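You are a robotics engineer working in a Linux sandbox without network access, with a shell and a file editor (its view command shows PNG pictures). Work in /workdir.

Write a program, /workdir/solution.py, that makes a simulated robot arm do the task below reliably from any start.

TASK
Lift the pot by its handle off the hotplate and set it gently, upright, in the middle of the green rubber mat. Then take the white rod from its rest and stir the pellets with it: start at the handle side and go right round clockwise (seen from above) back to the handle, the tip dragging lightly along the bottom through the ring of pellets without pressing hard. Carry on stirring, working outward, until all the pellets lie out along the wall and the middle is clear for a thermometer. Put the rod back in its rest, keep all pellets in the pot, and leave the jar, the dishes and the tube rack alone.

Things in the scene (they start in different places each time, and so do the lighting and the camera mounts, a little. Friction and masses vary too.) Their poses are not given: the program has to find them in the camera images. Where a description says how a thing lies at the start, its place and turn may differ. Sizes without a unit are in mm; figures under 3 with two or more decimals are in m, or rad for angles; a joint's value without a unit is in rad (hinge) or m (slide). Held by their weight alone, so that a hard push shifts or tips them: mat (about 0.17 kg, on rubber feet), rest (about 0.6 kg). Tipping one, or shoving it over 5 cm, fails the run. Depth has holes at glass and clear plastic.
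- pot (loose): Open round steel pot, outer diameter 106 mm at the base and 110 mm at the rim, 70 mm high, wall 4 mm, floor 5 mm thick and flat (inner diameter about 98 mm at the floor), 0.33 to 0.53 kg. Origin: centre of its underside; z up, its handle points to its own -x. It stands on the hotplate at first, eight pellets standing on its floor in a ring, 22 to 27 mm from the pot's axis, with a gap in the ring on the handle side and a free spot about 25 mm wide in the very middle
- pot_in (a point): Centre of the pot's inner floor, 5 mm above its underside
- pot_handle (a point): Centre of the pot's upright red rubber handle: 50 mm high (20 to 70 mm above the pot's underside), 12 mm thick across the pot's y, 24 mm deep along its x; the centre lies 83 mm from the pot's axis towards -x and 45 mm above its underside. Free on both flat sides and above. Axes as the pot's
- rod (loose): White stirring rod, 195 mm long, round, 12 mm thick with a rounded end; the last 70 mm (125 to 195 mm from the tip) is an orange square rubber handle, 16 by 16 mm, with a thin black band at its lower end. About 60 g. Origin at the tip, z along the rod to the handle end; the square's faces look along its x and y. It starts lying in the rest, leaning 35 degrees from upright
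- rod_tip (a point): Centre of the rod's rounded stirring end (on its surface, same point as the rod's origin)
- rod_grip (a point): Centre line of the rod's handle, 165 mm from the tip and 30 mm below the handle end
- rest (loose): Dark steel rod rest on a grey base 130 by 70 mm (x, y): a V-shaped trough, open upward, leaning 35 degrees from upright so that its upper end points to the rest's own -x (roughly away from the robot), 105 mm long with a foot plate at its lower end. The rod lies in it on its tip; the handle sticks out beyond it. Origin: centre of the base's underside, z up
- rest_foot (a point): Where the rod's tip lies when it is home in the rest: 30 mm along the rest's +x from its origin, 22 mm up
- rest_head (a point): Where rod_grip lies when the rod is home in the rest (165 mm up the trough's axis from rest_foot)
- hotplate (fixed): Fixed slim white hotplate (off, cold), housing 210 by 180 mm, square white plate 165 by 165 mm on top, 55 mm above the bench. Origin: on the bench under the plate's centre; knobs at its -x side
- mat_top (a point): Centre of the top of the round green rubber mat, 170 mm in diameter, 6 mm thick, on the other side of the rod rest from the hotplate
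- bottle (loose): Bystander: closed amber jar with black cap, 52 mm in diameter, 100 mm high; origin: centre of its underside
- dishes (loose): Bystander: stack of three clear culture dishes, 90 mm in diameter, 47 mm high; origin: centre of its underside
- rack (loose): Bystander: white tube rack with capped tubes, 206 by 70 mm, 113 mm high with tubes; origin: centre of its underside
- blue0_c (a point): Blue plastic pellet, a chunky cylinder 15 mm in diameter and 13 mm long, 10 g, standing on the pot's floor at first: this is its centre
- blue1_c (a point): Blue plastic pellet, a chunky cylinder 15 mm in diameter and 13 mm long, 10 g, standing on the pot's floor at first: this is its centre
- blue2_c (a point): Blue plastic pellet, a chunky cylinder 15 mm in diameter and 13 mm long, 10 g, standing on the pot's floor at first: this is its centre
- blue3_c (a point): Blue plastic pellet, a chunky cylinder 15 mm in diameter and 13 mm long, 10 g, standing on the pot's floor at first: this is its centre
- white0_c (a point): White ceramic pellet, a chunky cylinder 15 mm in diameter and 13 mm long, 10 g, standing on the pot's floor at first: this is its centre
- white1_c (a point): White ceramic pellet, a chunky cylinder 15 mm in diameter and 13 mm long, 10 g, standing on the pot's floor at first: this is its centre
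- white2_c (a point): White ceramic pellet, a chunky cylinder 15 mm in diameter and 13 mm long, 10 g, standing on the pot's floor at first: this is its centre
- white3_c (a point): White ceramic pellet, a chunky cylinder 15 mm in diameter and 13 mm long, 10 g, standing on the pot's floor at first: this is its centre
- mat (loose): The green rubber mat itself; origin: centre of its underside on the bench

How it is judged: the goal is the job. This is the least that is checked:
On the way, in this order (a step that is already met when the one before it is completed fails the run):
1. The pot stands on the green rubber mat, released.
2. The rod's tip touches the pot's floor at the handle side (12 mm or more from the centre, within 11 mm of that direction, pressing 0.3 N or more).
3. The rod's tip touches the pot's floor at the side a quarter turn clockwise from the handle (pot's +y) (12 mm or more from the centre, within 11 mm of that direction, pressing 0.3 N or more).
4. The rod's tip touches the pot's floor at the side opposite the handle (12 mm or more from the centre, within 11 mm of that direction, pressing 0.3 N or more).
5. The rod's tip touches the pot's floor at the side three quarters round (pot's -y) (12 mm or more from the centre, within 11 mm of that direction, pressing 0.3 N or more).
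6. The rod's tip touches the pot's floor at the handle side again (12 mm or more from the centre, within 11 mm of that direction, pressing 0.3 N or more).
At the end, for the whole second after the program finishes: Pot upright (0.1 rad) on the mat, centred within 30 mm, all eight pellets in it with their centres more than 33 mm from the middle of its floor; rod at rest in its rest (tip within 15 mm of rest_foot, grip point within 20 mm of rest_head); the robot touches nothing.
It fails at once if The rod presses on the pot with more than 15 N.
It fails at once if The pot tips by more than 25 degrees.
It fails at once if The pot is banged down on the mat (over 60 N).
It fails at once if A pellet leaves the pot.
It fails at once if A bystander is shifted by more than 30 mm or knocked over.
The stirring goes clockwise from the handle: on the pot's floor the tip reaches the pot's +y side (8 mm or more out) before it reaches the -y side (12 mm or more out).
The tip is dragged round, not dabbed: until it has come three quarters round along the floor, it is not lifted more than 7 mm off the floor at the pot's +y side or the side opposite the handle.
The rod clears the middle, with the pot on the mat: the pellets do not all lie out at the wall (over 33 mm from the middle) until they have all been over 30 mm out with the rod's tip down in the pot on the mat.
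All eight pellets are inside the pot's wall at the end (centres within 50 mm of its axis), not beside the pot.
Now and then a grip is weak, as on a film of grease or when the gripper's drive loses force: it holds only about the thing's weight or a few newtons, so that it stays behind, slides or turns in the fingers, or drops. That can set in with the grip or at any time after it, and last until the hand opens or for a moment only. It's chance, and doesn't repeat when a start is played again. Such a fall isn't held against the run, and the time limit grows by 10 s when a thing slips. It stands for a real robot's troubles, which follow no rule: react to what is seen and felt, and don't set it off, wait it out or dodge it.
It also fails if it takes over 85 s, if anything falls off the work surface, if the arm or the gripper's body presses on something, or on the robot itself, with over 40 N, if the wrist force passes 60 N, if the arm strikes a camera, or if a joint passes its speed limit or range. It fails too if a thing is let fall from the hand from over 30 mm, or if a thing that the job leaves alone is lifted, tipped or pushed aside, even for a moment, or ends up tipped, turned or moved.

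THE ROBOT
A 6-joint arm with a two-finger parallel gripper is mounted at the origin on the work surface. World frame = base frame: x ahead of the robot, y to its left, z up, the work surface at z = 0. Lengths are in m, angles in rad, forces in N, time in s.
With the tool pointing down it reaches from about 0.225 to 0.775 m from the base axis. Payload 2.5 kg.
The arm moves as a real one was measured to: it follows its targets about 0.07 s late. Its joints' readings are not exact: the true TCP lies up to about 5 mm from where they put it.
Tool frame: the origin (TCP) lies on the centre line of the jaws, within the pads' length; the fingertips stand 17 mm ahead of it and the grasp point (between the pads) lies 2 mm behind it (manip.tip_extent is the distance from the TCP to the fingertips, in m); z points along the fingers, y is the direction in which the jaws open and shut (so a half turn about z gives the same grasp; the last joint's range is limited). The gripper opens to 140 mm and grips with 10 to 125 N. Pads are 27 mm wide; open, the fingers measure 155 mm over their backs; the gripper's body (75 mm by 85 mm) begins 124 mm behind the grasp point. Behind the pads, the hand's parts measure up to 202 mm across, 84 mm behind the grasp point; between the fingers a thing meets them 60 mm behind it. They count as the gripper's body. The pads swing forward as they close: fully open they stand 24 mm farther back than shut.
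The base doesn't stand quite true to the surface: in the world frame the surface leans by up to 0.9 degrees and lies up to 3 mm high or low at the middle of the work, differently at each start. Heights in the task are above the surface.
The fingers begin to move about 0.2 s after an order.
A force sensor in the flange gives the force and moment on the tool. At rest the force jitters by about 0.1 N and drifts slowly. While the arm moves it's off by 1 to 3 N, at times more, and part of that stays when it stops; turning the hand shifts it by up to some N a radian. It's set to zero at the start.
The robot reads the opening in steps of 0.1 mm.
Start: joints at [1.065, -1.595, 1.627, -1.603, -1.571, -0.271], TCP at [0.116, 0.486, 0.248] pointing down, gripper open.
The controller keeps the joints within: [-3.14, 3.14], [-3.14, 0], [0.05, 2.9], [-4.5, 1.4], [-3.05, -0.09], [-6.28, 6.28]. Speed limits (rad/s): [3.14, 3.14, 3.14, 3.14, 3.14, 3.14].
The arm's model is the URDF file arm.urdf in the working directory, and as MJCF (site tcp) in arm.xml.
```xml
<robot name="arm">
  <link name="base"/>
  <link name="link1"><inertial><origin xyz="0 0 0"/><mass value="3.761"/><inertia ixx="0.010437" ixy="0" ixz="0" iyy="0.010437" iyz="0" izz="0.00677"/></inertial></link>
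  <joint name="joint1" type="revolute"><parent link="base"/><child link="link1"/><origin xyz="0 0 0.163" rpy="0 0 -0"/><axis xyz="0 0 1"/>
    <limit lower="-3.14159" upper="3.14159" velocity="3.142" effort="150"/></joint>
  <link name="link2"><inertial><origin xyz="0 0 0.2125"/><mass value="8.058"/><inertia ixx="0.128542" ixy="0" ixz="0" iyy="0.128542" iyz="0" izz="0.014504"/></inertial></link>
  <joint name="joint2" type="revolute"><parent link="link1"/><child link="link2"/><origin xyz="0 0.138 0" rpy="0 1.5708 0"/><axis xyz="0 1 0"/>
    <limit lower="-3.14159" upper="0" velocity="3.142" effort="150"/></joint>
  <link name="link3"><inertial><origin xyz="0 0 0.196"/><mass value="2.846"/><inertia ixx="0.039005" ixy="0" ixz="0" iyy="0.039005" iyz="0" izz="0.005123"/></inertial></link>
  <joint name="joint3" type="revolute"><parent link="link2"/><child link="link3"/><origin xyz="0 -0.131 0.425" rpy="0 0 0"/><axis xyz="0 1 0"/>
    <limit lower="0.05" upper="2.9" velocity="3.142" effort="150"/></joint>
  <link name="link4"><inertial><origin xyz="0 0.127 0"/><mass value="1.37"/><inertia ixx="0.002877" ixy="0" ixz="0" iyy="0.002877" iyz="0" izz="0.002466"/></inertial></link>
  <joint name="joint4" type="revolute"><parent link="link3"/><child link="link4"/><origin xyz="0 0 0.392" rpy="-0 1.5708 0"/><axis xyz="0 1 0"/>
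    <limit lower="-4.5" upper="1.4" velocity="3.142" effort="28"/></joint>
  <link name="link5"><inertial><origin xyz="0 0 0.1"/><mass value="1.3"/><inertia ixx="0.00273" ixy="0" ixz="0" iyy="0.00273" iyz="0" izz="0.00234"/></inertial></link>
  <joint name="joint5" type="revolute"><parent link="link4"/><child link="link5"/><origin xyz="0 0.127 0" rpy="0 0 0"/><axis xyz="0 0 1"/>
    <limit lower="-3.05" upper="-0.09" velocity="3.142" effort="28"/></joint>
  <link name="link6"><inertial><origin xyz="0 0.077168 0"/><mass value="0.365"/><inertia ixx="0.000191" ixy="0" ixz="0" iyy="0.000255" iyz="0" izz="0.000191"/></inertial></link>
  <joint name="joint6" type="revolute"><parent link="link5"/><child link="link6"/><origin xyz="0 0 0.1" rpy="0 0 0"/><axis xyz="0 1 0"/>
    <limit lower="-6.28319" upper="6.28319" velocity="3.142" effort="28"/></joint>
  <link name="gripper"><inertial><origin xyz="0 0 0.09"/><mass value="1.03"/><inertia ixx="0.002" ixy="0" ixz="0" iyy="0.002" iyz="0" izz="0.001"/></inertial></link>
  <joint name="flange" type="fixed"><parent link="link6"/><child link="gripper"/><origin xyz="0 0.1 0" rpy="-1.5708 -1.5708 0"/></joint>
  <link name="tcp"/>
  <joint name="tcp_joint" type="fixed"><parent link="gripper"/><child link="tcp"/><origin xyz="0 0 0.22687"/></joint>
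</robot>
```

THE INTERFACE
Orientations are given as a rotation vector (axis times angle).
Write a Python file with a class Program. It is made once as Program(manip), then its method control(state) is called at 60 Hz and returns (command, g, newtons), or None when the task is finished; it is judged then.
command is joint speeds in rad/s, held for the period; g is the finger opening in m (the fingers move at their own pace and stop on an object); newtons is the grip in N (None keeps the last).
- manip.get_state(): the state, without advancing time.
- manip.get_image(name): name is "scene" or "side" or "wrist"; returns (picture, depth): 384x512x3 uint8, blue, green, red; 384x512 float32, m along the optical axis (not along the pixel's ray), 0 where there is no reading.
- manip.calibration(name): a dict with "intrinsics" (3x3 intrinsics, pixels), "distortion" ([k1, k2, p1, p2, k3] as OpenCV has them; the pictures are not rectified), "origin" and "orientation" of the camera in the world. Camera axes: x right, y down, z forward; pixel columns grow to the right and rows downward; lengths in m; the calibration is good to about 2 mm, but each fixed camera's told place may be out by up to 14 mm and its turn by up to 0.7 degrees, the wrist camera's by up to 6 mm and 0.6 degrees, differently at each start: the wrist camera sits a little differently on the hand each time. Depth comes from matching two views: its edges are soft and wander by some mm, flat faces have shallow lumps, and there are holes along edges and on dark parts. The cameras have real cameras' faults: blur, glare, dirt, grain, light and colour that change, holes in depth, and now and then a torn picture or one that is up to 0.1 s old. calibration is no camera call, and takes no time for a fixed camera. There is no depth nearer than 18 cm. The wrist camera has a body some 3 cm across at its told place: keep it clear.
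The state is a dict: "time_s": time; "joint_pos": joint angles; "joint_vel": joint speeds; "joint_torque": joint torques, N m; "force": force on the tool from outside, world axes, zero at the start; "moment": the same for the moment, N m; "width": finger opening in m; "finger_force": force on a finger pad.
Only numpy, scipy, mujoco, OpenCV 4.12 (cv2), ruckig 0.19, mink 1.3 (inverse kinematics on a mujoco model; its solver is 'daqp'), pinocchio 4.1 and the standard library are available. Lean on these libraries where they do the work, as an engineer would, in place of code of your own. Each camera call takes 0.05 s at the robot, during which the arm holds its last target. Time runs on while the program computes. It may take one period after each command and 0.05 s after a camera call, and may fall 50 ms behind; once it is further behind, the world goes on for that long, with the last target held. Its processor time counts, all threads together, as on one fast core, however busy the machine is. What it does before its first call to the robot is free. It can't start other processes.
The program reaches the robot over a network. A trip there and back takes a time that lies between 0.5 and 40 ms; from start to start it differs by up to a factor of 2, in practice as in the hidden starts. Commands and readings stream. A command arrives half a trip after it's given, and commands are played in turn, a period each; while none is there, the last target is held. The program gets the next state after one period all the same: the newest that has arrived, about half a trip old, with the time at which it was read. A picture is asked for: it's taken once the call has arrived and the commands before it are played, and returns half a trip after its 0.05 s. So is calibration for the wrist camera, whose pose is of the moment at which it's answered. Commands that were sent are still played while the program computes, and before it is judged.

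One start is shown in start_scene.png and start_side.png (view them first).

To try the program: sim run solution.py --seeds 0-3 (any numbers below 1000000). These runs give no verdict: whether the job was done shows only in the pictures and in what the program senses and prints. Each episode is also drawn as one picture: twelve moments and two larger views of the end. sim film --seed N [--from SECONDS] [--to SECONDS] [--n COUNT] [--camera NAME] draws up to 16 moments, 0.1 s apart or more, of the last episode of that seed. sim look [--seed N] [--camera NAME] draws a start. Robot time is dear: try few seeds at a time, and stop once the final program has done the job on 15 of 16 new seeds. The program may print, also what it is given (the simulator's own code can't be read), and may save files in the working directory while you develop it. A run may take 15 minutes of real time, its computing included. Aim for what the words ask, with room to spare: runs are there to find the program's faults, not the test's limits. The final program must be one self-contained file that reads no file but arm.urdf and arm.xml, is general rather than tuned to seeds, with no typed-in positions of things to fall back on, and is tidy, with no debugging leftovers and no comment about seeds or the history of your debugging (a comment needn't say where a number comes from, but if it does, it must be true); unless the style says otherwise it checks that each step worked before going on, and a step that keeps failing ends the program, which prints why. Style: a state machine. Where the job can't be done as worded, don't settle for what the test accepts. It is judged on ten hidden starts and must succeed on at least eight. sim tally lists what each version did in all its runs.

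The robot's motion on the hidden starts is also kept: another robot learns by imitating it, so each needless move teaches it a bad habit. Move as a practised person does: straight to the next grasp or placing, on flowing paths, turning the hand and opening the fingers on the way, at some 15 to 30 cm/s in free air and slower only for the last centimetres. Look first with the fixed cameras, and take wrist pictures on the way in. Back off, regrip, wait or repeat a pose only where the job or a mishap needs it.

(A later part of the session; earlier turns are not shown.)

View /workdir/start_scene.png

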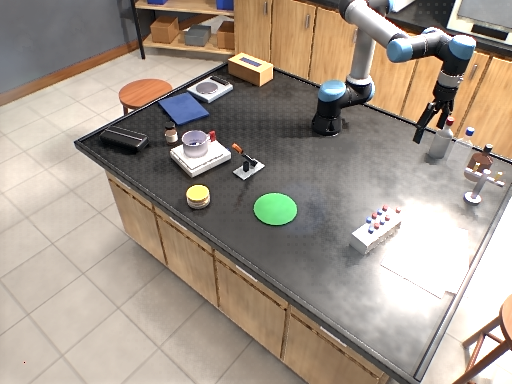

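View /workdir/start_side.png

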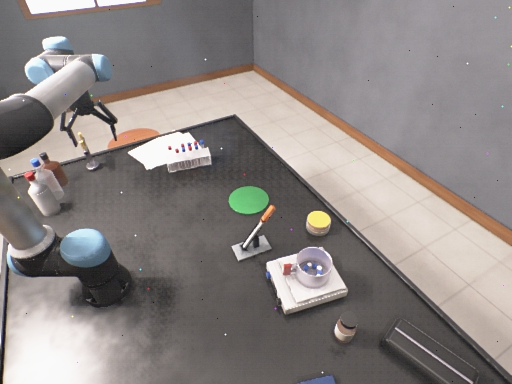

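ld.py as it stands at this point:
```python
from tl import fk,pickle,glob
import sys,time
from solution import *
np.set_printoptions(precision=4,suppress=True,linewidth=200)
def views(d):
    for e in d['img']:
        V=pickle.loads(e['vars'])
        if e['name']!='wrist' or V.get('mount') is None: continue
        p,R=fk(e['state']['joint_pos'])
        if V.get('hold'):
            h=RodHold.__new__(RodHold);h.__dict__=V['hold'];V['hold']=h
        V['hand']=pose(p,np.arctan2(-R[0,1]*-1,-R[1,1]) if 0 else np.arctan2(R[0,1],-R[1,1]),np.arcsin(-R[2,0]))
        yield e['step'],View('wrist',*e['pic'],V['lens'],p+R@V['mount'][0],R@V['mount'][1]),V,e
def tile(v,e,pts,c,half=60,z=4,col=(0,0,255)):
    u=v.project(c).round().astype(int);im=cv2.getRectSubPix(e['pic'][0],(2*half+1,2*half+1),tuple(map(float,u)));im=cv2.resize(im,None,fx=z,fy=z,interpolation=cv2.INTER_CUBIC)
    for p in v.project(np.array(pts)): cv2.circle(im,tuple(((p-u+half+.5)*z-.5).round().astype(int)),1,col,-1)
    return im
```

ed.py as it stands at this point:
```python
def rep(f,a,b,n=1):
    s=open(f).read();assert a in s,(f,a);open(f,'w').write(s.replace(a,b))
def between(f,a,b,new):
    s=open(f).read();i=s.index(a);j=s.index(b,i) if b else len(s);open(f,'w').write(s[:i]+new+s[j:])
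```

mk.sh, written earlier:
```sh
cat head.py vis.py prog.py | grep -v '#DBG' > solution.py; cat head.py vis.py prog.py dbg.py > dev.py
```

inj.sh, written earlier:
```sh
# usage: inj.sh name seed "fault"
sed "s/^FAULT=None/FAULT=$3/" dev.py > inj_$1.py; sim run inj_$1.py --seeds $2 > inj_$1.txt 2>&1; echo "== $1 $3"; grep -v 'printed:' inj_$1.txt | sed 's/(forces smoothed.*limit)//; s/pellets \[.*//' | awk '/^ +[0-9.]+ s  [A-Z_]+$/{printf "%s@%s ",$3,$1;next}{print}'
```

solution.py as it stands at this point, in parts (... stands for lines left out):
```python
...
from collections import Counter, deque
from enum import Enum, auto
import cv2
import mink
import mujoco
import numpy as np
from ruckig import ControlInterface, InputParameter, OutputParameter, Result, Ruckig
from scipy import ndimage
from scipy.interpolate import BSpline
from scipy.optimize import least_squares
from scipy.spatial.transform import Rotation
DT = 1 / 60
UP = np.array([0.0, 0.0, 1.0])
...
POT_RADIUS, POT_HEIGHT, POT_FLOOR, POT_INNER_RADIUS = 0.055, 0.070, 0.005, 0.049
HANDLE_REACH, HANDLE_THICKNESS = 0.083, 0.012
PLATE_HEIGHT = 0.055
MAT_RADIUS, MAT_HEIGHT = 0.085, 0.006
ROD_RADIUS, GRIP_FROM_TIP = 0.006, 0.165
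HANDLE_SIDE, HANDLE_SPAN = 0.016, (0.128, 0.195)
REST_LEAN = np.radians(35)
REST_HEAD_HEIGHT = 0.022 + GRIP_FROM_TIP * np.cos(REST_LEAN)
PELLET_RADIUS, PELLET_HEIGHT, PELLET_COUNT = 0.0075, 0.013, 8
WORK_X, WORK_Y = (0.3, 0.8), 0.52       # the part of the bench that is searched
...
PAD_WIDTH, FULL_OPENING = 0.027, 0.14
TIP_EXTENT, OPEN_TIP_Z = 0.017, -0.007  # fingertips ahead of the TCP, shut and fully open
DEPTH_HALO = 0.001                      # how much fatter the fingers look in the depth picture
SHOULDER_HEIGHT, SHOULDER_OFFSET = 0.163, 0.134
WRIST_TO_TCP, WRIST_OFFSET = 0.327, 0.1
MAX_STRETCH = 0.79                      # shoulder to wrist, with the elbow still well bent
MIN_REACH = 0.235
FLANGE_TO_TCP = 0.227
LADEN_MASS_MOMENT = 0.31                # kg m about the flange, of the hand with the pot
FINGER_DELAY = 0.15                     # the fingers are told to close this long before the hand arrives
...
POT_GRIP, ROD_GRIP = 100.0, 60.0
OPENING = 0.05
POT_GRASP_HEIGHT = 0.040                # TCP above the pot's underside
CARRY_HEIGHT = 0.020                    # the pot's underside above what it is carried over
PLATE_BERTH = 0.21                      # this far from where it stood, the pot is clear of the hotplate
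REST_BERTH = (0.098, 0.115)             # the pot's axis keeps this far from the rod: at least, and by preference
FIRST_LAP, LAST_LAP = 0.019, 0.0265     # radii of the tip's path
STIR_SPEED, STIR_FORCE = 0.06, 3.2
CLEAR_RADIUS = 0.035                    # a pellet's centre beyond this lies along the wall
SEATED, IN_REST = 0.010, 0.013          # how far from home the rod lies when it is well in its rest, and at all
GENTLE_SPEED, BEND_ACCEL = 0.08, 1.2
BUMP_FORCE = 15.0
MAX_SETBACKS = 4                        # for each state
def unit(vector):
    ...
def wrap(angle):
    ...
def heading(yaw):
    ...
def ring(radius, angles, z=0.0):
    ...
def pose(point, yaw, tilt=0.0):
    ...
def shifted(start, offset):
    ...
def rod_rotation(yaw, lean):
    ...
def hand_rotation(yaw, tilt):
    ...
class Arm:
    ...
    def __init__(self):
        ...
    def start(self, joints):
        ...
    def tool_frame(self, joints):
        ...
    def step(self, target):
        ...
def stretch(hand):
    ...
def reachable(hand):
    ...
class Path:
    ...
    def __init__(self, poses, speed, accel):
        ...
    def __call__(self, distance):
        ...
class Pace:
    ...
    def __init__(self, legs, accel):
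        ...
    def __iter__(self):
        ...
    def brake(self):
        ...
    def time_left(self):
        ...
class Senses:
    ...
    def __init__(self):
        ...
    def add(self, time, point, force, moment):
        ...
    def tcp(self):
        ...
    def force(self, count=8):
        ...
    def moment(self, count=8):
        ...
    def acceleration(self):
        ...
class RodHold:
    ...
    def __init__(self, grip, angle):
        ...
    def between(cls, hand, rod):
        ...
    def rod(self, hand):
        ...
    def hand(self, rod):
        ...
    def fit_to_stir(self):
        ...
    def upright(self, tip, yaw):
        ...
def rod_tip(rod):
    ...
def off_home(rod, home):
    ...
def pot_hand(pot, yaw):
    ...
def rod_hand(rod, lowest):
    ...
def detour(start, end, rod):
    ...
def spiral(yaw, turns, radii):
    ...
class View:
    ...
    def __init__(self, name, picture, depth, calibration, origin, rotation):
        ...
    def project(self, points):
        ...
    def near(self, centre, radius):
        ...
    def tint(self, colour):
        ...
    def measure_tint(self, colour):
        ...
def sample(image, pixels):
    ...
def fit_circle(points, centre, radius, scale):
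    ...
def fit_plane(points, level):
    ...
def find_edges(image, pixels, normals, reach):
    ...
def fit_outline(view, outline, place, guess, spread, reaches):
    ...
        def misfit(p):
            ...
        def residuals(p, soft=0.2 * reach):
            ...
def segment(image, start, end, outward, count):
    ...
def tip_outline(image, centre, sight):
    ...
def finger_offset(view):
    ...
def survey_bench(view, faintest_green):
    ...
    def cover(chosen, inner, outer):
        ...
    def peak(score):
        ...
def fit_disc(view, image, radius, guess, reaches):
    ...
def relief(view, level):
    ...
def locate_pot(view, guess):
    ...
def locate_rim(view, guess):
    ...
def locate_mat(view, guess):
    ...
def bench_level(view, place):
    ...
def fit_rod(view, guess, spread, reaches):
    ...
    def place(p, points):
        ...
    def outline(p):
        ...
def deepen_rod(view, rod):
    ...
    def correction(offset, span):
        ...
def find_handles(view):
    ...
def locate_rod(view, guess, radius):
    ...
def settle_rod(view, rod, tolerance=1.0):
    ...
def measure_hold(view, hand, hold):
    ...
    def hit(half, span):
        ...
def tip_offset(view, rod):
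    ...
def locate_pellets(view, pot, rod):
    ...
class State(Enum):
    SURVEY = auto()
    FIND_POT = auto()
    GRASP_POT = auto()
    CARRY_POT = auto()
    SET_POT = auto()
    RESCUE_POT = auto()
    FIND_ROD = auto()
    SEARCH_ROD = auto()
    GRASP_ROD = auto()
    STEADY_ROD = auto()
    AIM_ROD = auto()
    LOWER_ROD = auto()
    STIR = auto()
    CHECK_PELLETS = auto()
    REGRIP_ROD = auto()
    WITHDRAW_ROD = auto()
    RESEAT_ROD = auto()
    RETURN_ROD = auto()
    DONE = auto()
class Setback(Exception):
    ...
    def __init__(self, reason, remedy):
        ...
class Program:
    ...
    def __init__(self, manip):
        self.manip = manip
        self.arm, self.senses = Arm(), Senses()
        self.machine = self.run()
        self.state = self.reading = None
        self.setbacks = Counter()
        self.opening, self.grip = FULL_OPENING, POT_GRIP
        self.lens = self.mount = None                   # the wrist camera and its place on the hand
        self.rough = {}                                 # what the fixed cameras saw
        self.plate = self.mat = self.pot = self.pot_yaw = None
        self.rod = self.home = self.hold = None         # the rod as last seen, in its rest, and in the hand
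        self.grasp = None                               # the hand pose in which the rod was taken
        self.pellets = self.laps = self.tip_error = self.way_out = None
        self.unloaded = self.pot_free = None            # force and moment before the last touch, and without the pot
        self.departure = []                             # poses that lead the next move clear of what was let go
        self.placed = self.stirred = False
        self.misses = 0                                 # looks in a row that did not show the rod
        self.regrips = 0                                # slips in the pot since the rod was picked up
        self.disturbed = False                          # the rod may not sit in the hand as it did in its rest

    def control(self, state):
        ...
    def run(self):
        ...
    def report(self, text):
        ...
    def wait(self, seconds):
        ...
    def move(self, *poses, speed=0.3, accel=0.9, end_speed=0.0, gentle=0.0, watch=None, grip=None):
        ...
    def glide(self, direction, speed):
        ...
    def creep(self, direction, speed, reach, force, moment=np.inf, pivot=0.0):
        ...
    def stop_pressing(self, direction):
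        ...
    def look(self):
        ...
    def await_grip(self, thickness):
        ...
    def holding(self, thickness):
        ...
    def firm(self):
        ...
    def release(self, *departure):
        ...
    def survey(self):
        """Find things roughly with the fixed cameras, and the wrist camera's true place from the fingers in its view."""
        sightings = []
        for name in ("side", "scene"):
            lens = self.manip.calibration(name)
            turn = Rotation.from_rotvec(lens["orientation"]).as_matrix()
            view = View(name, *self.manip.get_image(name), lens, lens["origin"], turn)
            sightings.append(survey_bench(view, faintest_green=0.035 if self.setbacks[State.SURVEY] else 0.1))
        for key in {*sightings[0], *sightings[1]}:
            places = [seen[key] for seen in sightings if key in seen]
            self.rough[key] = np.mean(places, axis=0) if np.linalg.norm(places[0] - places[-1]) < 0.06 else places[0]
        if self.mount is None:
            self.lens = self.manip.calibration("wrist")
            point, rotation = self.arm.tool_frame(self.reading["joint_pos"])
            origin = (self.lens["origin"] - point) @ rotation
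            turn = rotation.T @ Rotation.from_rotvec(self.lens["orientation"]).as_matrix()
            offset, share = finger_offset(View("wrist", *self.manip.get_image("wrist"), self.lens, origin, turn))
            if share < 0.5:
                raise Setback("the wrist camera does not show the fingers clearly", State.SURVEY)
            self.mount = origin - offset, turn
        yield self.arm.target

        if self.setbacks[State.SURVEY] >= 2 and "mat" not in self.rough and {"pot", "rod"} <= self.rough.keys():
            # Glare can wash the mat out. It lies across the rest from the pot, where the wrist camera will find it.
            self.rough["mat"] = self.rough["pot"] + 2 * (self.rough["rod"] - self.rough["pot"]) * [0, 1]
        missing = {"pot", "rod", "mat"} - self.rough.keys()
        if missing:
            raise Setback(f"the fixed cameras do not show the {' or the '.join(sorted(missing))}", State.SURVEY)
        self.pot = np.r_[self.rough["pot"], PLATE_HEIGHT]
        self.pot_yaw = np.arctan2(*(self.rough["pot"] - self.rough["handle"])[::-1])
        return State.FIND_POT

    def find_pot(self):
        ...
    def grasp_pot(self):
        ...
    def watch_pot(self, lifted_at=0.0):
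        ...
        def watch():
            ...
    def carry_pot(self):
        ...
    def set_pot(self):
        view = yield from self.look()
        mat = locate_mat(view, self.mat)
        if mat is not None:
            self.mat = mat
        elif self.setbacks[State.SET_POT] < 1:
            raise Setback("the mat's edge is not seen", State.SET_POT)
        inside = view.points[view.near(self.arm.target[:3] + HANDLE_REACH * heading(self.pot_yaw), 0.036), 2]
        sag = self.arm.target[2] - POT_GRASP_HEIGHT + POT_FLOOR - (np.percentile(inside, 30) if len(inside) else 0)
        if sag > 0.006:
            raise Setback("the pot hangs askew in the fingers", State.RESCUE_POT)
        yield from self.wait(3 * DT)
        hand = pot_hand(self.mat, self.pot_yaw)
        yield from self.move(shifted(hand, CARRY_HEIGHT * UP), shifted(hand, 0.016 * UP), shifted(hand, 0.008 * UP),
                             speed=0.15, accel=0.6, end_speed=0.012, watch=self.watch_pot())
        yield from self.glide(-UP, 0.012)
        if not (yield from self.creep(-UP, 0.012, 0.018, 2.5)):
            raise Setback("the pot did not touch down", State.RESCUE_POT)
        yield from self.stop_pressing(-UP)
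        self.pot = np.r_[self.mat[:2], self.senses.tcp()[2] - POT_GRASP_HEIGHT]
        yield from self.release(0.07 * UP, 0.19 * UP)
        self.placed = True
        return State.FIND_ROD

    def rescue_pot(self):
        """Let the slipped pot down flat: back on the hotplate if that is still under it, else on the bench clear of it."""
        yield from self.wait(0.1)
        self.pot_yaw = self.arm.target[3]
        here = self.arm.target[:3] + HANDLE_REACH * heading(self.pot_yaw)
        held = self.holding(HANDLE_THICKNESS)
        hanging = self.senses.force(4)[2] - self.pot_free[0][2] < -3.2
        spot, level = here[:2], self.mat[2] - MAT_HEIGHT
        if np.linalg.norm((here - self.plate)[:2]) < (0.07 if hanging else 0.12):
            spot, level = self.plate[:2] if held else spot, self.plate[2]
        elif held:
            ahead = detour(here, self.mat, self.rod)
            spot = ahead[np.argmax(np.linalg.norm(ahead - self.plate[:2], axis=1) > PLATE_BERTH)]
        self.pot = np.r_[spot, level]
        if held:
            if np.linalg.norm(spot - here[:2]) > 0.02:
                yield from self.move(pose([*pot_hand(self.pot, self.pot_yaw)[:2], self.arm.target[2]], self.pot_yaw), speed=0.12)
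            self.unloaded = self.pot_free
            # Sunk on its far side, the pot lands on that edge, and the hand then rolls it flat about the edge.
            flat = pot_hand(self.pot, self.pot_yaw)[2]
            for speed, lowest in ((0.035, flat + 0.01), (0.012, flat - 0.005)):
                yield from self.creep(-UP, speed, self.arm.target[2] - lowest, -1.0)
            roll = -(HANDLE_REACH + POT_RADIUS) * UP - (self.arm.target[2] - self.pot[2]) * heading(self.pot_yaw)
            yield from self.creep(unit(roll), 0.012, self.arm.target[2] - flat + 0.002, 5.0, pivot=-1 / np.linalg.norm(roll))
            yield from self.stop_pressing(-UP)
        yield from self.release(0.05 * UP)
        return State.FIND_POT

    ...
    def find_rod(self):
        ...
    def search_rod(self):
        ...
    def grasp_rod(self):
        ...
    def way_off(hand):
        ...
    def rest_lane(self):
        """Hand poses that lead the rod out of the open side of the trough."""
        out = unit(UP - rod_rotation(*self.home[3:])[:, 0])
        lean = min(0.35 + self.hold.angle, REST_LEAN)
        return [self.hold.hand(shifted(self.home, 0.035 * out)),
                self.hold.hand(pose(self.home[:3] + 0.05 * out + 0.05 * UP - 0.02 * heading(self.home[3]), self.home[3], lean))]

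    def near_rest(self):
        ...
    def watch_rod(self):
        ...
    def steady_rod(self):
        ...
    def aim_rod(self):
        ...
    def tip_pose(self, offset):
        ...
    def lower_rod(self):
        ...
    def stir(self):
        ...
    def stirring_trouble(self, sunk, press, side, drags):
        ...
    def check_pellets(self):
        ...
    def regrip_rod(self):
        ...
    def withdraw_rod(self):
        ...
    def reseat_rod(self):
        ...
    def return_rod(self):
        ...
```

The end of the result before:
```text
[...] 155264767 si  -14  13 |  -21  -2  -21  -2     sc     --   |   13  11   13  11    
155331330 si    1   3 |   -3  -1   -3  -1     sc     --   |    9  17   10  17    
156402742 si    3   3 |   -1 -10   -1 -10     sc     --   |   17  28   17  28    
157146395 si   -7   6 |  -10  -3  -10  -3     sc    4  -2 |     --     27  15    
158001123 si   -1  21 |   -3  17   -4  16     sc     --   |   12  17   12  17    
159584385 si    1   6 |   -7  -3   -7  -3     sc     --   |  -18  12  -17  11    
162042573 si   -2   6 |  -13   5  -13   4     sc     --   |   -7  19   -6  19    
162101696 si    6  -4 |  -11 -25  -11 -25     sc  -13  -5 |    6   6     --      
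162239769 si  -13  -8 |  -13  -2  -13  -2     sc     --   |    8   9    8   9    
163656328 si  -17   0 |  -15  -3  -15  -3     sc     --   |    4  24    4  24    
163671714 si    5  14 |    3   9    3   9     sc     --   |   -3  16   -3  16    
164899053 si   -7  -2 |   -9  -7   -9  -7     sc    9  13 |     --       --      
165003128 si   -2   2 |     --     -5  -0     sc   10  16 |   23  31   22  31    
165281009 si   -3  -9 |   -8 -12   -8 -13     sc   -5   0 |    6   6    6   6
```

```bash
cd /workdir && cat > a28.py <<'E'
from ld import *
for f,*_ in pickle.load(open('fixed.pkl','rb')):
    d=pickle.load(open(f,'rb'));o=[]
    m=pickle.loads(d['img'][-1]['vars'])['mat']
    for step,v,V,e in views(d):
        if step=='SET_POT':
            k=v.near(m,.08)&(abs(v.points[...,2]-m[2])<.005);o.append('mat g%.2f/%.2f %s'%(*np.percentile(v.tint('green')[k],[10,50]),locate_mat(v,V['mat']) is not None))
        if step=='FIND_POT': o.append('red %.2f'%np.sort(v.tint('red').ravel())[-100])
        if step=='FIND_ROD': o.append('or %.2f'%np.sort(v.tint('orange').ravel())[-150])
    print(f[-13:-4],*o[:5])
E
python a28.py; grep -h "setback\|giving" all.txt | sed 's/.* s  //' | sort | uniq -c | sort -rn
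```

```text
167705269 red 0.49 mat g0.01/0.12 True or 0.53 or 0.54
167710979 red 0.43 mat g0.04/0.15 True or 0.42 or 0.43
167728718 red 0.39 mat g0.29/0.31 True or 0.50 or 0.46
167790650 red 0.52 mat g0.26/0.30 True or 0.51 or 0.50
_14647944 mat g0.05/0.10 True
_14648107 mat g0.21/0.27 True
151577503 red 0.50 mat g0.24/0.27 True mat g0.25/0.27 True or 0.47 or 0.47
154164505 red 0.46 mat g0.07/0.15 True or 0.43 or 0.43
154172778 red 0.37 mat g0.26/0.29 True or 0.50 or 0.50
154269725 red 0.47 red 0.47 mat g0.21/0.28 True or 0.56 or 0.59
155253589 red 0.49 mat g0.02/0.15 True or 0.44 or 0.45
155264089 red 0.50 mat g0.12/0.18 True or 0.47 or 0.47
155264767 red 0.50 mat g0.23/0.27 True or 0.52 or 0.51
155331330 red 0.50 mat g0.02/0.14 True mat g0.02/0.14 True or 0.54 or 0.53
156402742 red 0.46 mat g0.24/0.26 True or 0.49 or 0.44 or 0.47
157146395 red 0.43 mat g0.29/0.33 True or 0.62 or 0.63 or 0.63
158001123 red 0.26 red 0.33 mat g0.28/0.31 True or 0.48
159584385 red 0.47 mat g0.25/0.26 True or 0.51 or 0.50 or 0.55
162042573 red 0.49 red 0.48 mat g0.15/0.23 True or 0.48 or 0.48
162101696 red 0.44 red 0.45 mat g0.26/0.27 True or 0.50 or 0.50
162239769 red 0.47 red 0.48 mat g0.30/0.31 True or 0.55 or 0.55
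163656328 red 0.47 red 0.50 mat g0.01/0.09 True or 0.49 or 0.51
163671714 red 0.50 mat g0.10/0.23 True or 0.52 or 0.54 or 0.52
164899053 red 0.51 mat g0.14/0.20 True red 0.43 mat g0.13/0.17 True or 0.41
165003128 red 0.47 mat g0.18/0.20 True or 0.47 or 0.47
165281009 red 0.32 mat g0.00/0.00 True or 0.44 or 0.40 or 0.43
      3 setback: the fixed cameras do not show the mat or the rod
      2 setback: the fixed cameras do not show the rod
      1 setback: the rod knocked against something
      1 setback: the pot is slipping in the fingers
      1 setback: the mat's edge is not seen
      1 setback: some pellets are short of the wall
```

```bash
cd /workdir && cat > e32.py <<'E'
from ed import *
rep('prog.py','''        self.placed = self.stirred = False
''','''        self.mat_seen = self.placed = self.stirred = False
''')
rep('prog.py','''        if self.setbacks[State.SURVEY] >= 2 and "mat" not in self.rough and {"pot", "rod"} <= self.rough.keys():''','''        self.mat_seen = "mat" in self.rough
        if self.setbacks[State.SURVEY] >= 2 and not self.mat_seen and {"pot", "rod"} <= self.rough.keys():''')
rep('prog.py','''            self.mat = mat
        elif self.setbacks[State.SET_POT] < 1:''','''            self.mat, self.mat_seen = mat, True
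        elif self.setbacks[State.SET_POT] < 1 or not self.mat_seen:''')
rep('prog.py','''            self.rough[key] = np.mean(places, axis=0) if np.linalg.norm(places[0] - places[-1]) < 0.06 else places[0]''','''            self.rough[key] = np.mean(places, axis=0) if np.linalg.norm(places[0] - places[-1]) < 0.06 else places[0]''')
E
python e32.py; sh mk.sh; awk 'length>120{print FNR": "$0}' solution.py
```

```text
162:         bend = np.linalg.norm(np.gradient(np.gradient(self.spline(self.u) * weights, step, axis=0), step, axis=0), axis=1)
258:     """How far the rod's tip is from home. The tip is hard to see, but in rocking it moves 1.7 times as far as the grip."""
275:     """Evenly spaced level points along the shortest way from a start to an end round the foot of the rod in its rest."""
291:     return [-np.interp(t, turns, radii) * heading(yaw - 2 * np.pi * t) for t in np.linspace(0, turns[-1], 36 * turns[-1] + 1)]
407:             return np.r_[weights * np.sign(errors) * soft * np.sqrt(np.log1p((errors / soft) ** 2)), (p - guess) / spread]
483:         spots = [view.project(ring(-HANDLE_REACH, angles, PLATE_HEIGHT + z) + [*seen["pot"], 0]) for z in (0.035, 0.045, 0.06)]
500:     behind = sample(cv2.dilate(view.depth, None), pixels[None])[0] > (around - view.origin) @ view.rotation[:, 2] - 0.016
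630:     yaws, leans = (a.ravel() for a in np.meshgrid(np.radians(np.arange(-180, 180, 4.0)), np.radians(np.arange(15, 136, 5.0))))
716:         edges += [segment(image, s * ROD_RADIUS * side, s * ROD_RADIUS * side + 0.04 * UP, s * side, 6) for s in (-1, 1)]
717:         found, share = fit_outline(view, lambda p: edges, lambda p, points: ball + points + [*p, 0], shift, [spread] * 2, reaches)
859:                     trouble = Setback("the hand bumped into something", State.FIND_ROD if self.placed else State.FIND_POT)
924:         """Find things roughly with the fixed cameras, and the wrist camera's true place from the fingers in its view."""
1015:         heights = np.interp(np.linalg.norm(points - self.plate[:2], axis=1), [PLATE_BERTH, PLATE_BERTH + 0.09], [high, end[2]])
1048:         """Let the slipped pot down flat: back on the hotplate if that is still under it, else on the bench clear of it."""
1063:                 yield from self.move(pose([*pot_hand(self.pot, self.pot_yaw)[:2], self.arm.target[2]], self.pot_yaw), speed=0.12)
1070:             yield from self.creep(unit(roll), 0.012, self.arm.target[2] - flat + 0.002, 5.0, pivot=-1 / np.linalg.norm(roll))
1081:         above = pose(self.rod[:3] - (0.04 + 0.1 * max(np.sin(self.rod[4]) - 0.6, 0)) * heading(self.rod[3]), self.rod[3], 0.1)
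1112:         centre = self.rod[:3] if tries == 0 else (self.home[:3] + self.pot) / 2 + (0.1, 0, -0.12)[tries % 3] * heading(0)
1143:                 self.hold.hand(pose(self.home[:3] + 0.05 * out + 0.05 * UP - 0.02 * heading(self.home[3]), self.home[3], lean))]
1235:         """Drag the tip round, keeping a light force on the floor and giving way where pellets wedge against the wall."""
1289:             self.tip_error = self.tip_error - np.r_[unit(pellets[radii.argmin()]), 0] * (CLEAR_RADIUS + 0.003 - radii.min())
1339:         # Tip first, then laid back until all of it lies in the trough: let fall even a little, it would rock over the end.
```

```bash
cd /workdir && cat > e33.py <<'E'
from ed import *
H,V,P='head.py','vis.py','prog.py'
rep(H,'''        bend = np.linalg.norm(np.gradient(np.gradient(self.spline(self.u) * weights, step, axis=0), step, axis=0), axis=1)
''','''        tangents = np.gradient(self.spline(self.u) * weights, step, axis=0)
        bend = np.linalg.norm(np.gradient(tangents, step, axis=0), axis=1)
''')
rep(H,"How far the rod's tip is from home. The tip is hard to see, but in rocking it moves 1.7 times as far as the grip.","How far the rod's tip is from home. It is hard to see, but in rocking it moves 1.7 times as far as the grip.")
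rep(H,"Evenly spaced level points along the shortest way from a start to an end round the foot of the rod in its rest.","Evenly spaced level points along the shortest way from a start to an end round the foot of the rest.")
rep(H,'''    return [-np.interp(t, turns, radii) * heading(yaw - 2 * np.pi * t) for t in np.linspace(0, turns[-1], 36 * turns[-1] + 1)]''','''    steps = np.linspace(0, turns[-1], 36 * turns[-1] + 1)
    return [-np.interp(t, turns, radii) * heading(yaw - 2 * np.pi * t) for t in steps]''')
rep(V,'''            return np.r_[weights * np.sign(errors) * soft * np.sqrt(np.log1p((errors / soft) ** 2)), (p - guess) / spread]''','''            softened = np.sign(errors) * soft * np.sqrt(np.log1p((errors / soft) ** 2))
            return np.r_[weights * softened, (p - guess) / spread]''')
rep(V,'''        spots = [view.project(ring(-HANDLE_REACH, angles, PLATE_HEIGHT + z) + [*seen["pot"], 0]) for z in (0.035, 0.045, 0.06)]''','''        circle = ring(-HANDLE_REACH, angles, PLATE_HEIGHT)
        spots = [view.project(circle + [*seen["pot"], z]) for z in (0.035, 0.045, 0.06)]''')
rep(V,'''    behind = sample(cv2.dilate(view.depth, None), pixels[None])[0] > (around - view.origin) @ view.rotation[:, 2] - 0.016''','''    depths = (around - view.origin) @ view.rotation[:, 2]
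    behind = sample(cv2.dilate(view.depth, None), pixels[None])[0] > depths - 0.016''')
rep(V,'''    yaws, leans = (a.ravel() for a in np.meshgrid(np.radians(np.arange(-180, 180, 4.0)), np.radians(np.arange(15, 136, 5.0))))''','''    yaws, leans = (np.radians(a).ravel() for a in np.meshgrid(np.arange(-180, 180, 4.0), np.arange(15, 136, 5.0)))''')
rep(V,'''        edges += [segment(image, s * ROD_RADIUS * side, s * ROD_RADIUS * side + 0.04 * UP, s * side, 6) for s in (-1, 1)]
        found, share = fit_outline(view, lambda p: edges, lambda p, points: ball + points + [*p, 0], shift, [spread] * 2, reaches)''','''        edges += [segment(image, ROD_RADIUS * out, ROD_RADIUS * out + 0.04 * UP, out, 6) for out in (-side, side)]
        found, share = fit_outline(view, lambda p: edges, lambda p, points: ball + points + [*p, 0],
                                   shift, [spread] * 2, reaches)''')
rep(P,'''                    trouble = Setback("the hand bumped into something", State.FIND_ROD if self.placed else State.FIND_POT)''','''                    remedy = State.FIND_ROD if self.placed else State.FIND_POT
                    trouble = Setback("the hand bumped into something", remedy)''')
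rep(P,"Find things roughly with the fixed cameras, and the wrist camera's true place from the fingers in its view.","Find things roughly with the fixed cameras, and the wrist camera's true place from the fingers it sees.")
rep(P,'''        heights = np.interp(np.linalg.norm(points - self.plate[:2], axis=1), [PLATE_BERTH, PLATE_BERTH + 0.09], [high, end[2]])''','''        from_plate = np.linalg.norm(points - self.plate[:2], axis=1)
        heights = np.interp(from_plate, [PLATE_BERTH, PLATE_BERTH + 0.09], [high, end[2]])''')
rep(P,"Let the slipped pot down flat: back on the hotplate if that is still under it, else on the bench clear of it.","Let the slipped pot down flat: on the hotplate if that is still under it, else on the bench clear of it.")
rep(P,'''            if np.linalg.norm(spot - here[:2]) > 0.02:
                yield from self.move(pose([*pot_hand(self.pot, self.pot_yaw)[:2], self.arm.target[2]], self.pot_yaw), speed=0.12)''','''            if np.linalg.norm(spot - here[:2]) > 0.02:
                yield from self.move(shifted(self.arm.target, [*(spot - here[:2]), 0]), speed=0.12)''')
rep(P,'''            yield from self.creep(unit(roll), 0.012, self.arm.target[2] - flat + 0.002, 5.0, pivot=-1 / np.linalg.norm(roll))''','''            reach = self.arm.target[2] - flat + 0.002
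            yield from self.creep(unit(roll), 0.012, reach, 5.0, pivot=-1 / np.linalg.norm(roll))''')
rep(P,'''        above = pose(self.rod[:3] - (0.04 + 0.1 * max(np.sin(self.rod[4]) - 0.6, 0)) * heading(self.rod[3]), self.rod[3], 0.1)''','''        back = 0.04 + 0.1 * max(np.sin(self.rod[4]) - 0.6, 0)
        above = pose(self.rod[:3] - back * heading(self.rod[3]), self.rod[3], 0.1)''')
rep(P,'''        centre = self.rod[:3] if tries == 0 else (self.home[:3] + self.pot) / 2 + (0.1, 0, -0.12)[tries % 3] * heading(0)''','''        between = (self.home[:3] + self.pot) / 2 + (0.1, 0, -0.12)[tries % 3] * heading(0)
        centre = between if tries else self.rod[:3]''')
rep(P,'''        return [self.hold.hand(shifted(self.home, 0.035 * out)),
                self.hold.hand(pose(self.home[:3] + 0.05 * out + 0.05 * UP - 0.02 * heading(self.home[3]), self.home[3], lean))]''','''        clear = self.home[:3] + 0.05 * out + 0.05 * UP - 0.02 * heading(self.home[3])
        return [self.hold.hand(shifted(self.home, 0.035 * out)), self.hold.hand(pose(clear, self.home[3], lean))]''')
rep(P,"Drag the tip round, keeping a light force on the floor and giving way where pellets wedge against the wall.","Drag the tip round with a light force on the floor, giving way where pellets wedge against the wall.")
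rep(P,'''            self.tip_error = self.tip_error - np.r_[unit(pellets[radii.argmin()]), 0] * (CLEAR_RADIUS + 0.003 - radii.min())''','''            shortfall = CLEAR_RADIUS + 0.003 - radii.min()
            self.tip_error = self.tip_error - shortfall * np.r_[unit(pellets[radii.argmin()]), 0]''')
rep(P,"# Tip first, then laid back until all of it lies in the trough: let fall even a little, it would rock over the end.","# Tip first, then laid back until all of it lies in the trough: let fall even a little, it would rock out.")
E
python e33.py; sh mk.sh; awk 'length>120{print FNR": "$0}' solution.py; grep -n -i "dbg\|trace\|seed\|pickle\|open(" solution.py; cat inj_*.py | grep "^FAULT" | sort | uniq -c | head -30
```

```text
623:        seed = (labels == label) & (view.depth > 0)
624:        if seed.sum() < 40:
626:        patch = cv2.dilate(np.uint8(seed), np.ones((41, 41))) & (warm > 0.45 * np.percentile(warm[seed], 80))
628:        points = points[np.linalg.norm(points - np.median(view.points[seed], axis=0), axis=1) < 0.06]
      1 FAULT=('LOWER_ROD',0.5,0.15,0.03)
      1 FAULT=('SET_POT',0.3,0.07,0.013)
      1 FAULT=('STIR',0.5,99,0.0159)
      1 FAULT=('STIR',1.4,99,0.0161)
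```

```bash
cd /workdir && sed -i 's/\bseed\b/core/g' vis.py && sh mk.sh && mv data/r_* old/; 
sh inj.sh a 31 "('AIM_ROD',0.3,0.15,0.03)" > ia.txt & sh inj.sh b 29 "('STIR',1.4,99,0.0161)" > ib.txt & sh inj.sh c 24 "('AIM_ROD',1.0,0.2,0.03)" > ic.txt & sh inj.sh d 30 "('CARRY_POT',0.35,99,0.0125)" > id.txt; wait; cat ia.txt ib.txt ic.txt id.txt
```

```text
== a ('AIM_ROD',0.3,0.15,0.03)
seed 31: ran (55.77 s, 0.68 s of it while the program computed)
  peaks : {'wrist_N': 6.2, 'joint_speed': 0.64}
SURVEY@0.0       0.3 s  setback: the fixed cameras do not show the mat
SURVEY@0.3 FIND_POT@0.4 GRASP_POT@4.0 CARRY_POT@5.3 SET_POT@8.4 FIND_ROD@10.3      12.0 s  rod [ 0.5216 -0.0414  0.1555  0.075   0.6104] tip off [0. 0. 0.]
GRASP_ROD@12.0 AIM_ROD@13.6      14.4 s  setback: the grip on the rod has weakened
STEADY_ROD@14.4      14.5 s  setback: the rod slipped out of the fingers
SEARCH_ROD@14.5 FIND_ROD@15.8      17.2 s  rod [0.6197 0.0372 0.0107 0.2932 1.5785] tip off [ 0.0344  0.0381 -0.0083]
     17.2 s  setback: the rod does not lie properly in its rest
GRASP_ROD@17.2 RETURN_ROD@19.1      24.1 s  seat [0.0023 0.     0.0095] [0.0046 0.     0.0057] 0.641
FIND_ROD@24.4      25.3 s  rod [ 0.5267 -0.0428  0.1553  0.0752  0.6113] tip off [ 0.005  -0.0014 -0.0001]
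GRASP_ROD@25.3 AIM_ROD@26.9      28.6 s  hold [-0.0086  0.      0.0002] tip [0.0013 0.0003 0.    ] pot-mat [ 0.0012 -0.0011  0.0018] 
LOWER_ROD@28.6      31.0 s  floor -0.0007
STIR@31.0 CHECK_PELLETS@38.4      38.5 s  pellets seen [35 38 38 39 39 39 40 42] mm from the middle
     38.5 s  setback: some pellets are short of the wall
STIR@38.5 CHECK_PELLETS@41.6      41.7 s  pellets seen [38 38 39 39 39 40 41 41] mm from the middle
RETURN_ROD@41.7      46.4 s  seat [0.0047 0.     0.0095] [0.0054 0.     0.0053] 0.633
FIND_ROD@46.7      47.7 s  rod [ 0.5318 -0.0405  0.1538  0.1078  0.6678] tip off [ 0.0029 -0.0029  0.004 ]
     47.7 s  setback: the rod does not lie properly in its rest
GRASP_ROD@47.7 RETURN_ROD@49.4      52.9 s  seat [0.0097 0.     0.0095] [0.0055 0.     0.0053] 0.602
FIND_ROD@53.1      54.2 s  rod [ 0.5282 -0.0418  0.1544  0.0893  0.6101] tip off [ 0.0068 -0.0017 -0.0011]
     54.2 s  finished: the pot is on the mat, its middle is clear and the rod is in its rest
    saved data/r_169721307.pkl
seed 31 drawn, picture: /workdir/pics/film_57_31.png
1 run
== b ('STIR',1.4,99,0.0161)
seed 29: ran (63.43 s, 0.57 s of it while the program computed)
  peaks : {'wrist_N': 5.59, 'joint_speed': 0.63}
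SURVEY@0.0 FIND_POT@0.2 GRASP_POT@2.3 CARRY_POT@3.5 SET_POT@6.4 FIND_ROD@8.4      10.4 s  rod [0.6028 0.1321 0.1584 0.2077 0.6111] tip off [0. 0. 0.]
GRASP_ROD@10.4 AIM_ROD@12.0      13.8 s  hold [0. 0. 0.] tip [-0.0003  0.0012  0.    ] pot-mat [0.0007 0.0021 0.001 ] 
LOWER_ROD@13.8      15.7 s  floor -0.0004
STIR@15.7      17.4 s  setback: the rod slides in the fingers
REGRIP_ROD@17.4 WITHDRAW_ROD@17.9      17.9 s  setback: the rod slipped out of the fingers
SEARCH_ROD@17.9      19.3 s  setback: the dropped rod is not seen
SEARCH_ROD@19.3 FIND_ROD@20.4      22.6 s  rod [ 0.4097 -0.2467  0.0263 -2.5021  1.973 ] tip off [ 0.0214 -0.2686  0.0677]
     22.6 s  setback: the rod does not lie properly in its rest
GRASP_ROD@22.6 RETURN_ROD@24.4      31.1 s  seat [ 0.0004 -0.      0.0095] [ 0.0065 -0.      0.0009] 0.659
FIND_ROD@31.4      32.6 s  rod [0.6032 0.1338 0.1396 0.2274 0.7928] tip off [-0.0215 -0.0052  0.0006]
     32.6 s  setback: the rod does not lie properly in its rest
GRASP_ROD@32.6 AIM_ROD@34.3      36.2 s  hold [ 0.     0.    -0.004] tip [0.0013 0.0012 0.    ] pot-mat [0.0007 0.002  0.001 ] 
LOWER_ROD@36.2      38.5 s  floor 0.0007
STIR@38.5 CHECK_PELLETS@45.9      46.0 s  pellets seen [35 38 39 40 40 41 41 41] mm from the middle
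     46.0 s  setback: some pellets are short of the wall
STIR@46.0 CHECK_PELLETS@49.1      49.1 s  pellets seen [38 39 41 41 41 41 41 43] mm from the middle
RETURN_ROD@49.1      54.1 s  seat [ 0.0049 -0.      0.0095] [ 0.0056 -0.      0.0052] 0.631
FIND_ROD@54.3      55.4 s  rod [0.6101 0.1347 0.1575 0.2209 0.6331] tip off [0.0046 0.0008 0.0013]
     55.4 s  setback: the rod does not lie properly in its rest
GRASP_ROD@55.4 RETURN_ROD@56.9      60.5 s  seat [ 0.0071 -0.      0.0095] [ 0.0057 -0.      0.0037] 0.618
FIND_ROD@60.8      61.9 s  rod [0.6096 0.1344 0.1594 0.2151 0.6212] tip off [0.0055 0.0014 0.002 ]
     61.9 s  finished: the pot is on the mat, its middle is clear and the rod is in its rest
    saved data/r_169868522.pkl
seed 29 drawn, picture: /workdir/pics/film_58_29.png
1 run
== c ('AIM_ROD',1.0,0.2,0.03)
seed 24: stopped at 18.47 s: the force at the wrist passed 60 N (18.47 s, 0.28 s of it while the program computed)
  peaks : {'wrist_N': 68.87, 'joint_speed': 0.36}
SURVEY@0.0 FIND_POT@0.3 GRASP_POT@3.3 CARRY_POT@4.5 SET_POT@7.2 FIND_ROD@9.3      11.1 s  rod [0.5299 0.0953 0.1533 0.1385 0.6105] tip off [0. 0. 0.]
GRASP_ROD@11.1 AIM_ROD@12.6      14.0 s  setback: the grip on the rod has weakened
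STEADY_ROD@14.0 RESEAT_ROD@14.1      14.8 s  setback: the rod slipped out of the fingers
SEARCH_ROD@14.8 FIND_ROD@15.9      17.3 s  rod [0.553  0.452  0.0123 0.5672 1.5753] tip off [-0.0224  0.2811 -0.005 ]
     17.3 s  setback: the rod does not lie properly in its rest
GRASP_ROD@17.3 seed 24 drawn, picture: /workdir/pics/film_60_24.png
1 run
== d ('CARRY_POT',0.35,99,0.0125)
seed 30: ran (51.32 s, 0.33 s of it while the program computed)
  peaks : {'wrist_N': 5.95, 'joint_speed': 0.42}
SURVEY@0.0 FIND_POT@0.3 GRASP_POT@2.6 CARRY_POT@3.8       4.6 s  setback: the grip on the pot has weakened
RESCUE_POT@4.6 FIND_POT@6.3 GRASP_POT@7.1 CARRY_POT@8.3 SET_POT@11.1 FIND_ROD@13.2      15.0 s  rod [ 0.6188 -0.016   0.1563  0.1584  0.6103] tip off [0. 0. 0.]
GRASP_ROD@15.0 AIM_ROD@16.5      18.2 s  hold [ 0.0003  0.     -0.    ] tip [-0.0006 -0.0003  0.    ] pot-mat [0.0017 0.0031 0.0002] 
LOWER_ROD@18.2      20.2 s  floor -0.0014
STIR@20.2 CHECK_PELLETS@27.8      27.9 s  pellets seen [34 40 42 42 42 43] mm from the middle
     27.9 s  setback: some pellets are short of the wall
STIR@27.9 CHECK_PELLETS@31.2      31.3 s  pellets seen [23 36 42 42 42 43 43 43] mm from the middle
     31.3 s  setback: the middle is not clear
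AIM_ROD@31.3      32.3 s  hold [ 0.0003  0.     -0.    ] tip [0.0005 0.0002 0.    ] pot-mat [-0.015   0.0058  0.0002] 
LOWER_ROD@32.3      34.3 s  floor -0.0017
STIR@34.3 CHECK_PELLETS@42.0      42.0 s  pellets seen [35 42 42 42 43 43 43] mm from the middle
     42.0 s  setback: some pellets are short of the wall
STIR@42.0 CHECK_PELLETS@45.3      45.4 s  pellets seen [41 41 42 42 43 43 43 43] mm from the middle
RETURN_ROD@45.4      48.5 s  seat [ 0.0017  0.     -0.0001] [ 0.0005  0.     -0.0002] 0.620
FIND_ROD@48.7      49.8 s  rod [ 0.6184 -0.0163  0.1563  0.1533  0.6108] tip off [-0.0006  0.0002  0.0001]
     49.8 s  finished: the pot is on the mat, its middle is clear and the rod is in its rest
    saved data/r_169706683.pkl
seed 30 drawn, picture: /workdir/pics/film_59_30.png
1 run
```

View /workdir/pics/film_60_24.png

```bash
cd /workdir && cat > a29.py <<'E'
from ld import *
d=pickle.load(open(sys.argv[1],'rb'));T=[]
for step,v,V,e in views(d):
    if step in('AIM_ROD','CHECK_PELLETS'):
        c=locate_rim(v,V['pot']);c=V['pot'] if c is None else c
        pe=locate_pellets(v,c,V['hold'].rod(V['hand']))
        print(step,c,V['hand'],np.round(1e3*np.linalg.norm(pe,axis=1)))
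        a=np.linspace(0,6.28,40)
        pts=list(ring(POT_RADIUS,a,POT_HEIGHT)+c)+[c+[*p,.018]+q for p in pe for q in ring(.0075,a[::4])]
        T.append(tile(v,e,pts,c+.03*UP,half=80,z=3))
while len(T)%3: T.append(T[0]*0)
cv2.imwrite('m.png',np.vstack([np.hstack(T[i:i+3]) for i in range(0,len(T),3)]))
E
python a29.py data/r_169706683.pkl
```

View /workdir/m.png

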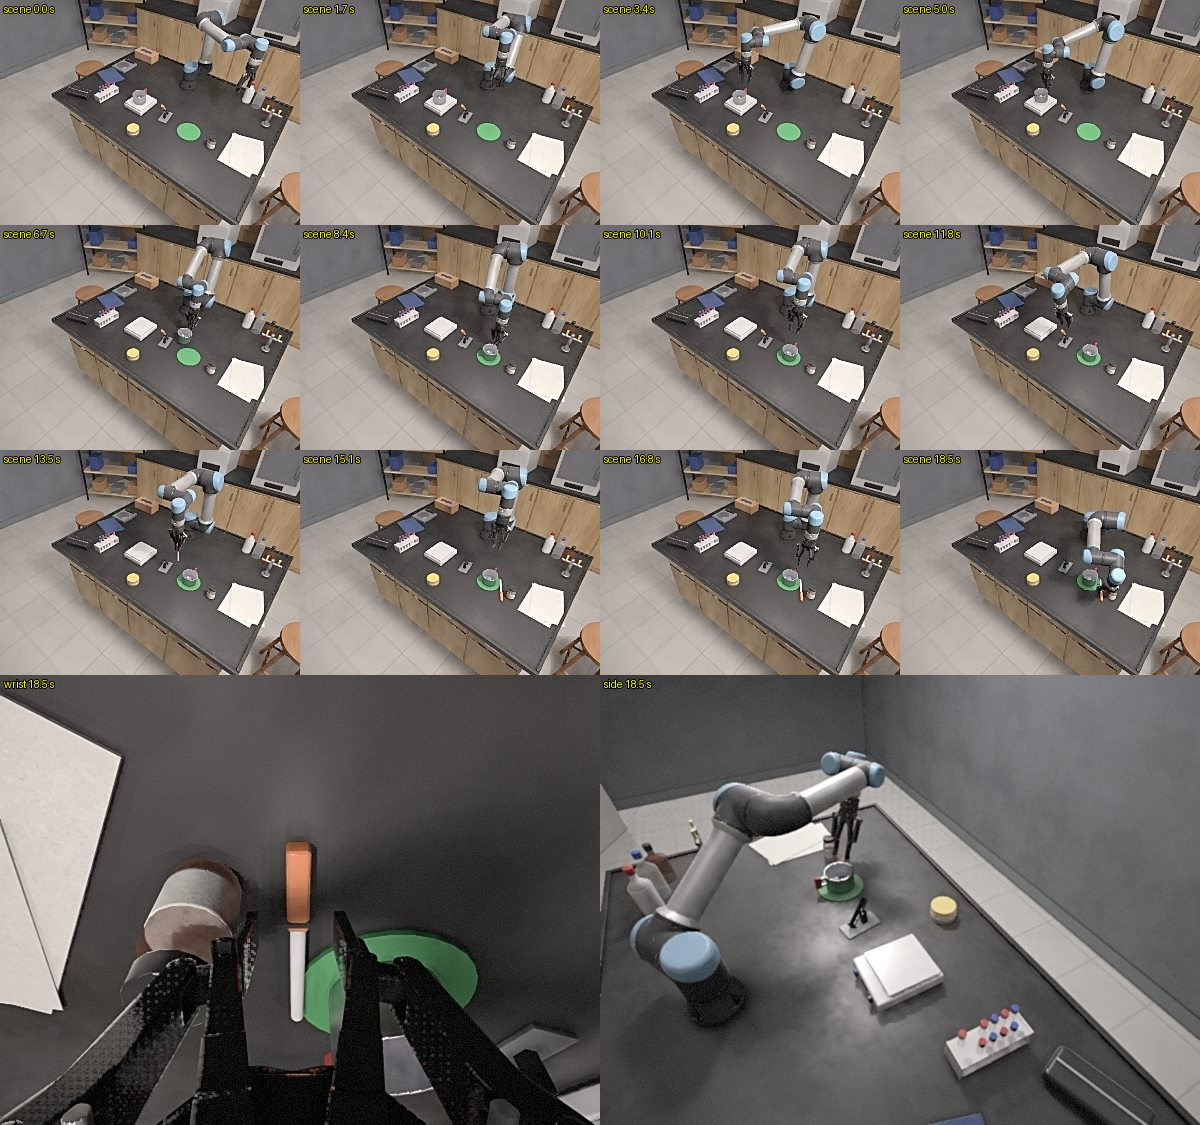

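```text
AIM_ROD [ 0.6201 -0.228   0.0103] [ 0.5993 -0.2311  0.2672 -0.0001 -0.0521] [21. 32. 33. 39. 19. 21. 17. 32.]
CHECK_PELLETS [ 0.612  -0.2303  0.0103] [ 0.5974 -0.2279  0.1786  0.0001 -0.0536] [40. 42. 43. 42. 42. 34.]
CHECK_PELLETS [ 0.6028 -0.2266  0.0103] [ 0.5851 -0.2289  0.1785 -0.0001 -0.0538] [42. 43. 43. 42. 36. 42. 43.]
AIM_ROD [ 0.6033 -0.2252  0.0103] [ 0.5838 -0.2266  0.2673  0.     -0.0523] [41. 43. 42. 43. 20. 38. 43. 43.]
CHECK_PELLETS [ 0.5988 -0.2231  0.0103] [ 0.5767 -0.2255  0.1785  0.     -0.0529] [43. 43. 42. 43. 42. 35. 42.]
CHECK_PELLETS [ 0.5985 -0.2231  0.0103] [ 0.5697 -0.221   0.1783  0.     -0.0529] [43. 43. 43. 43. 42. 41. 41. 42.]
```

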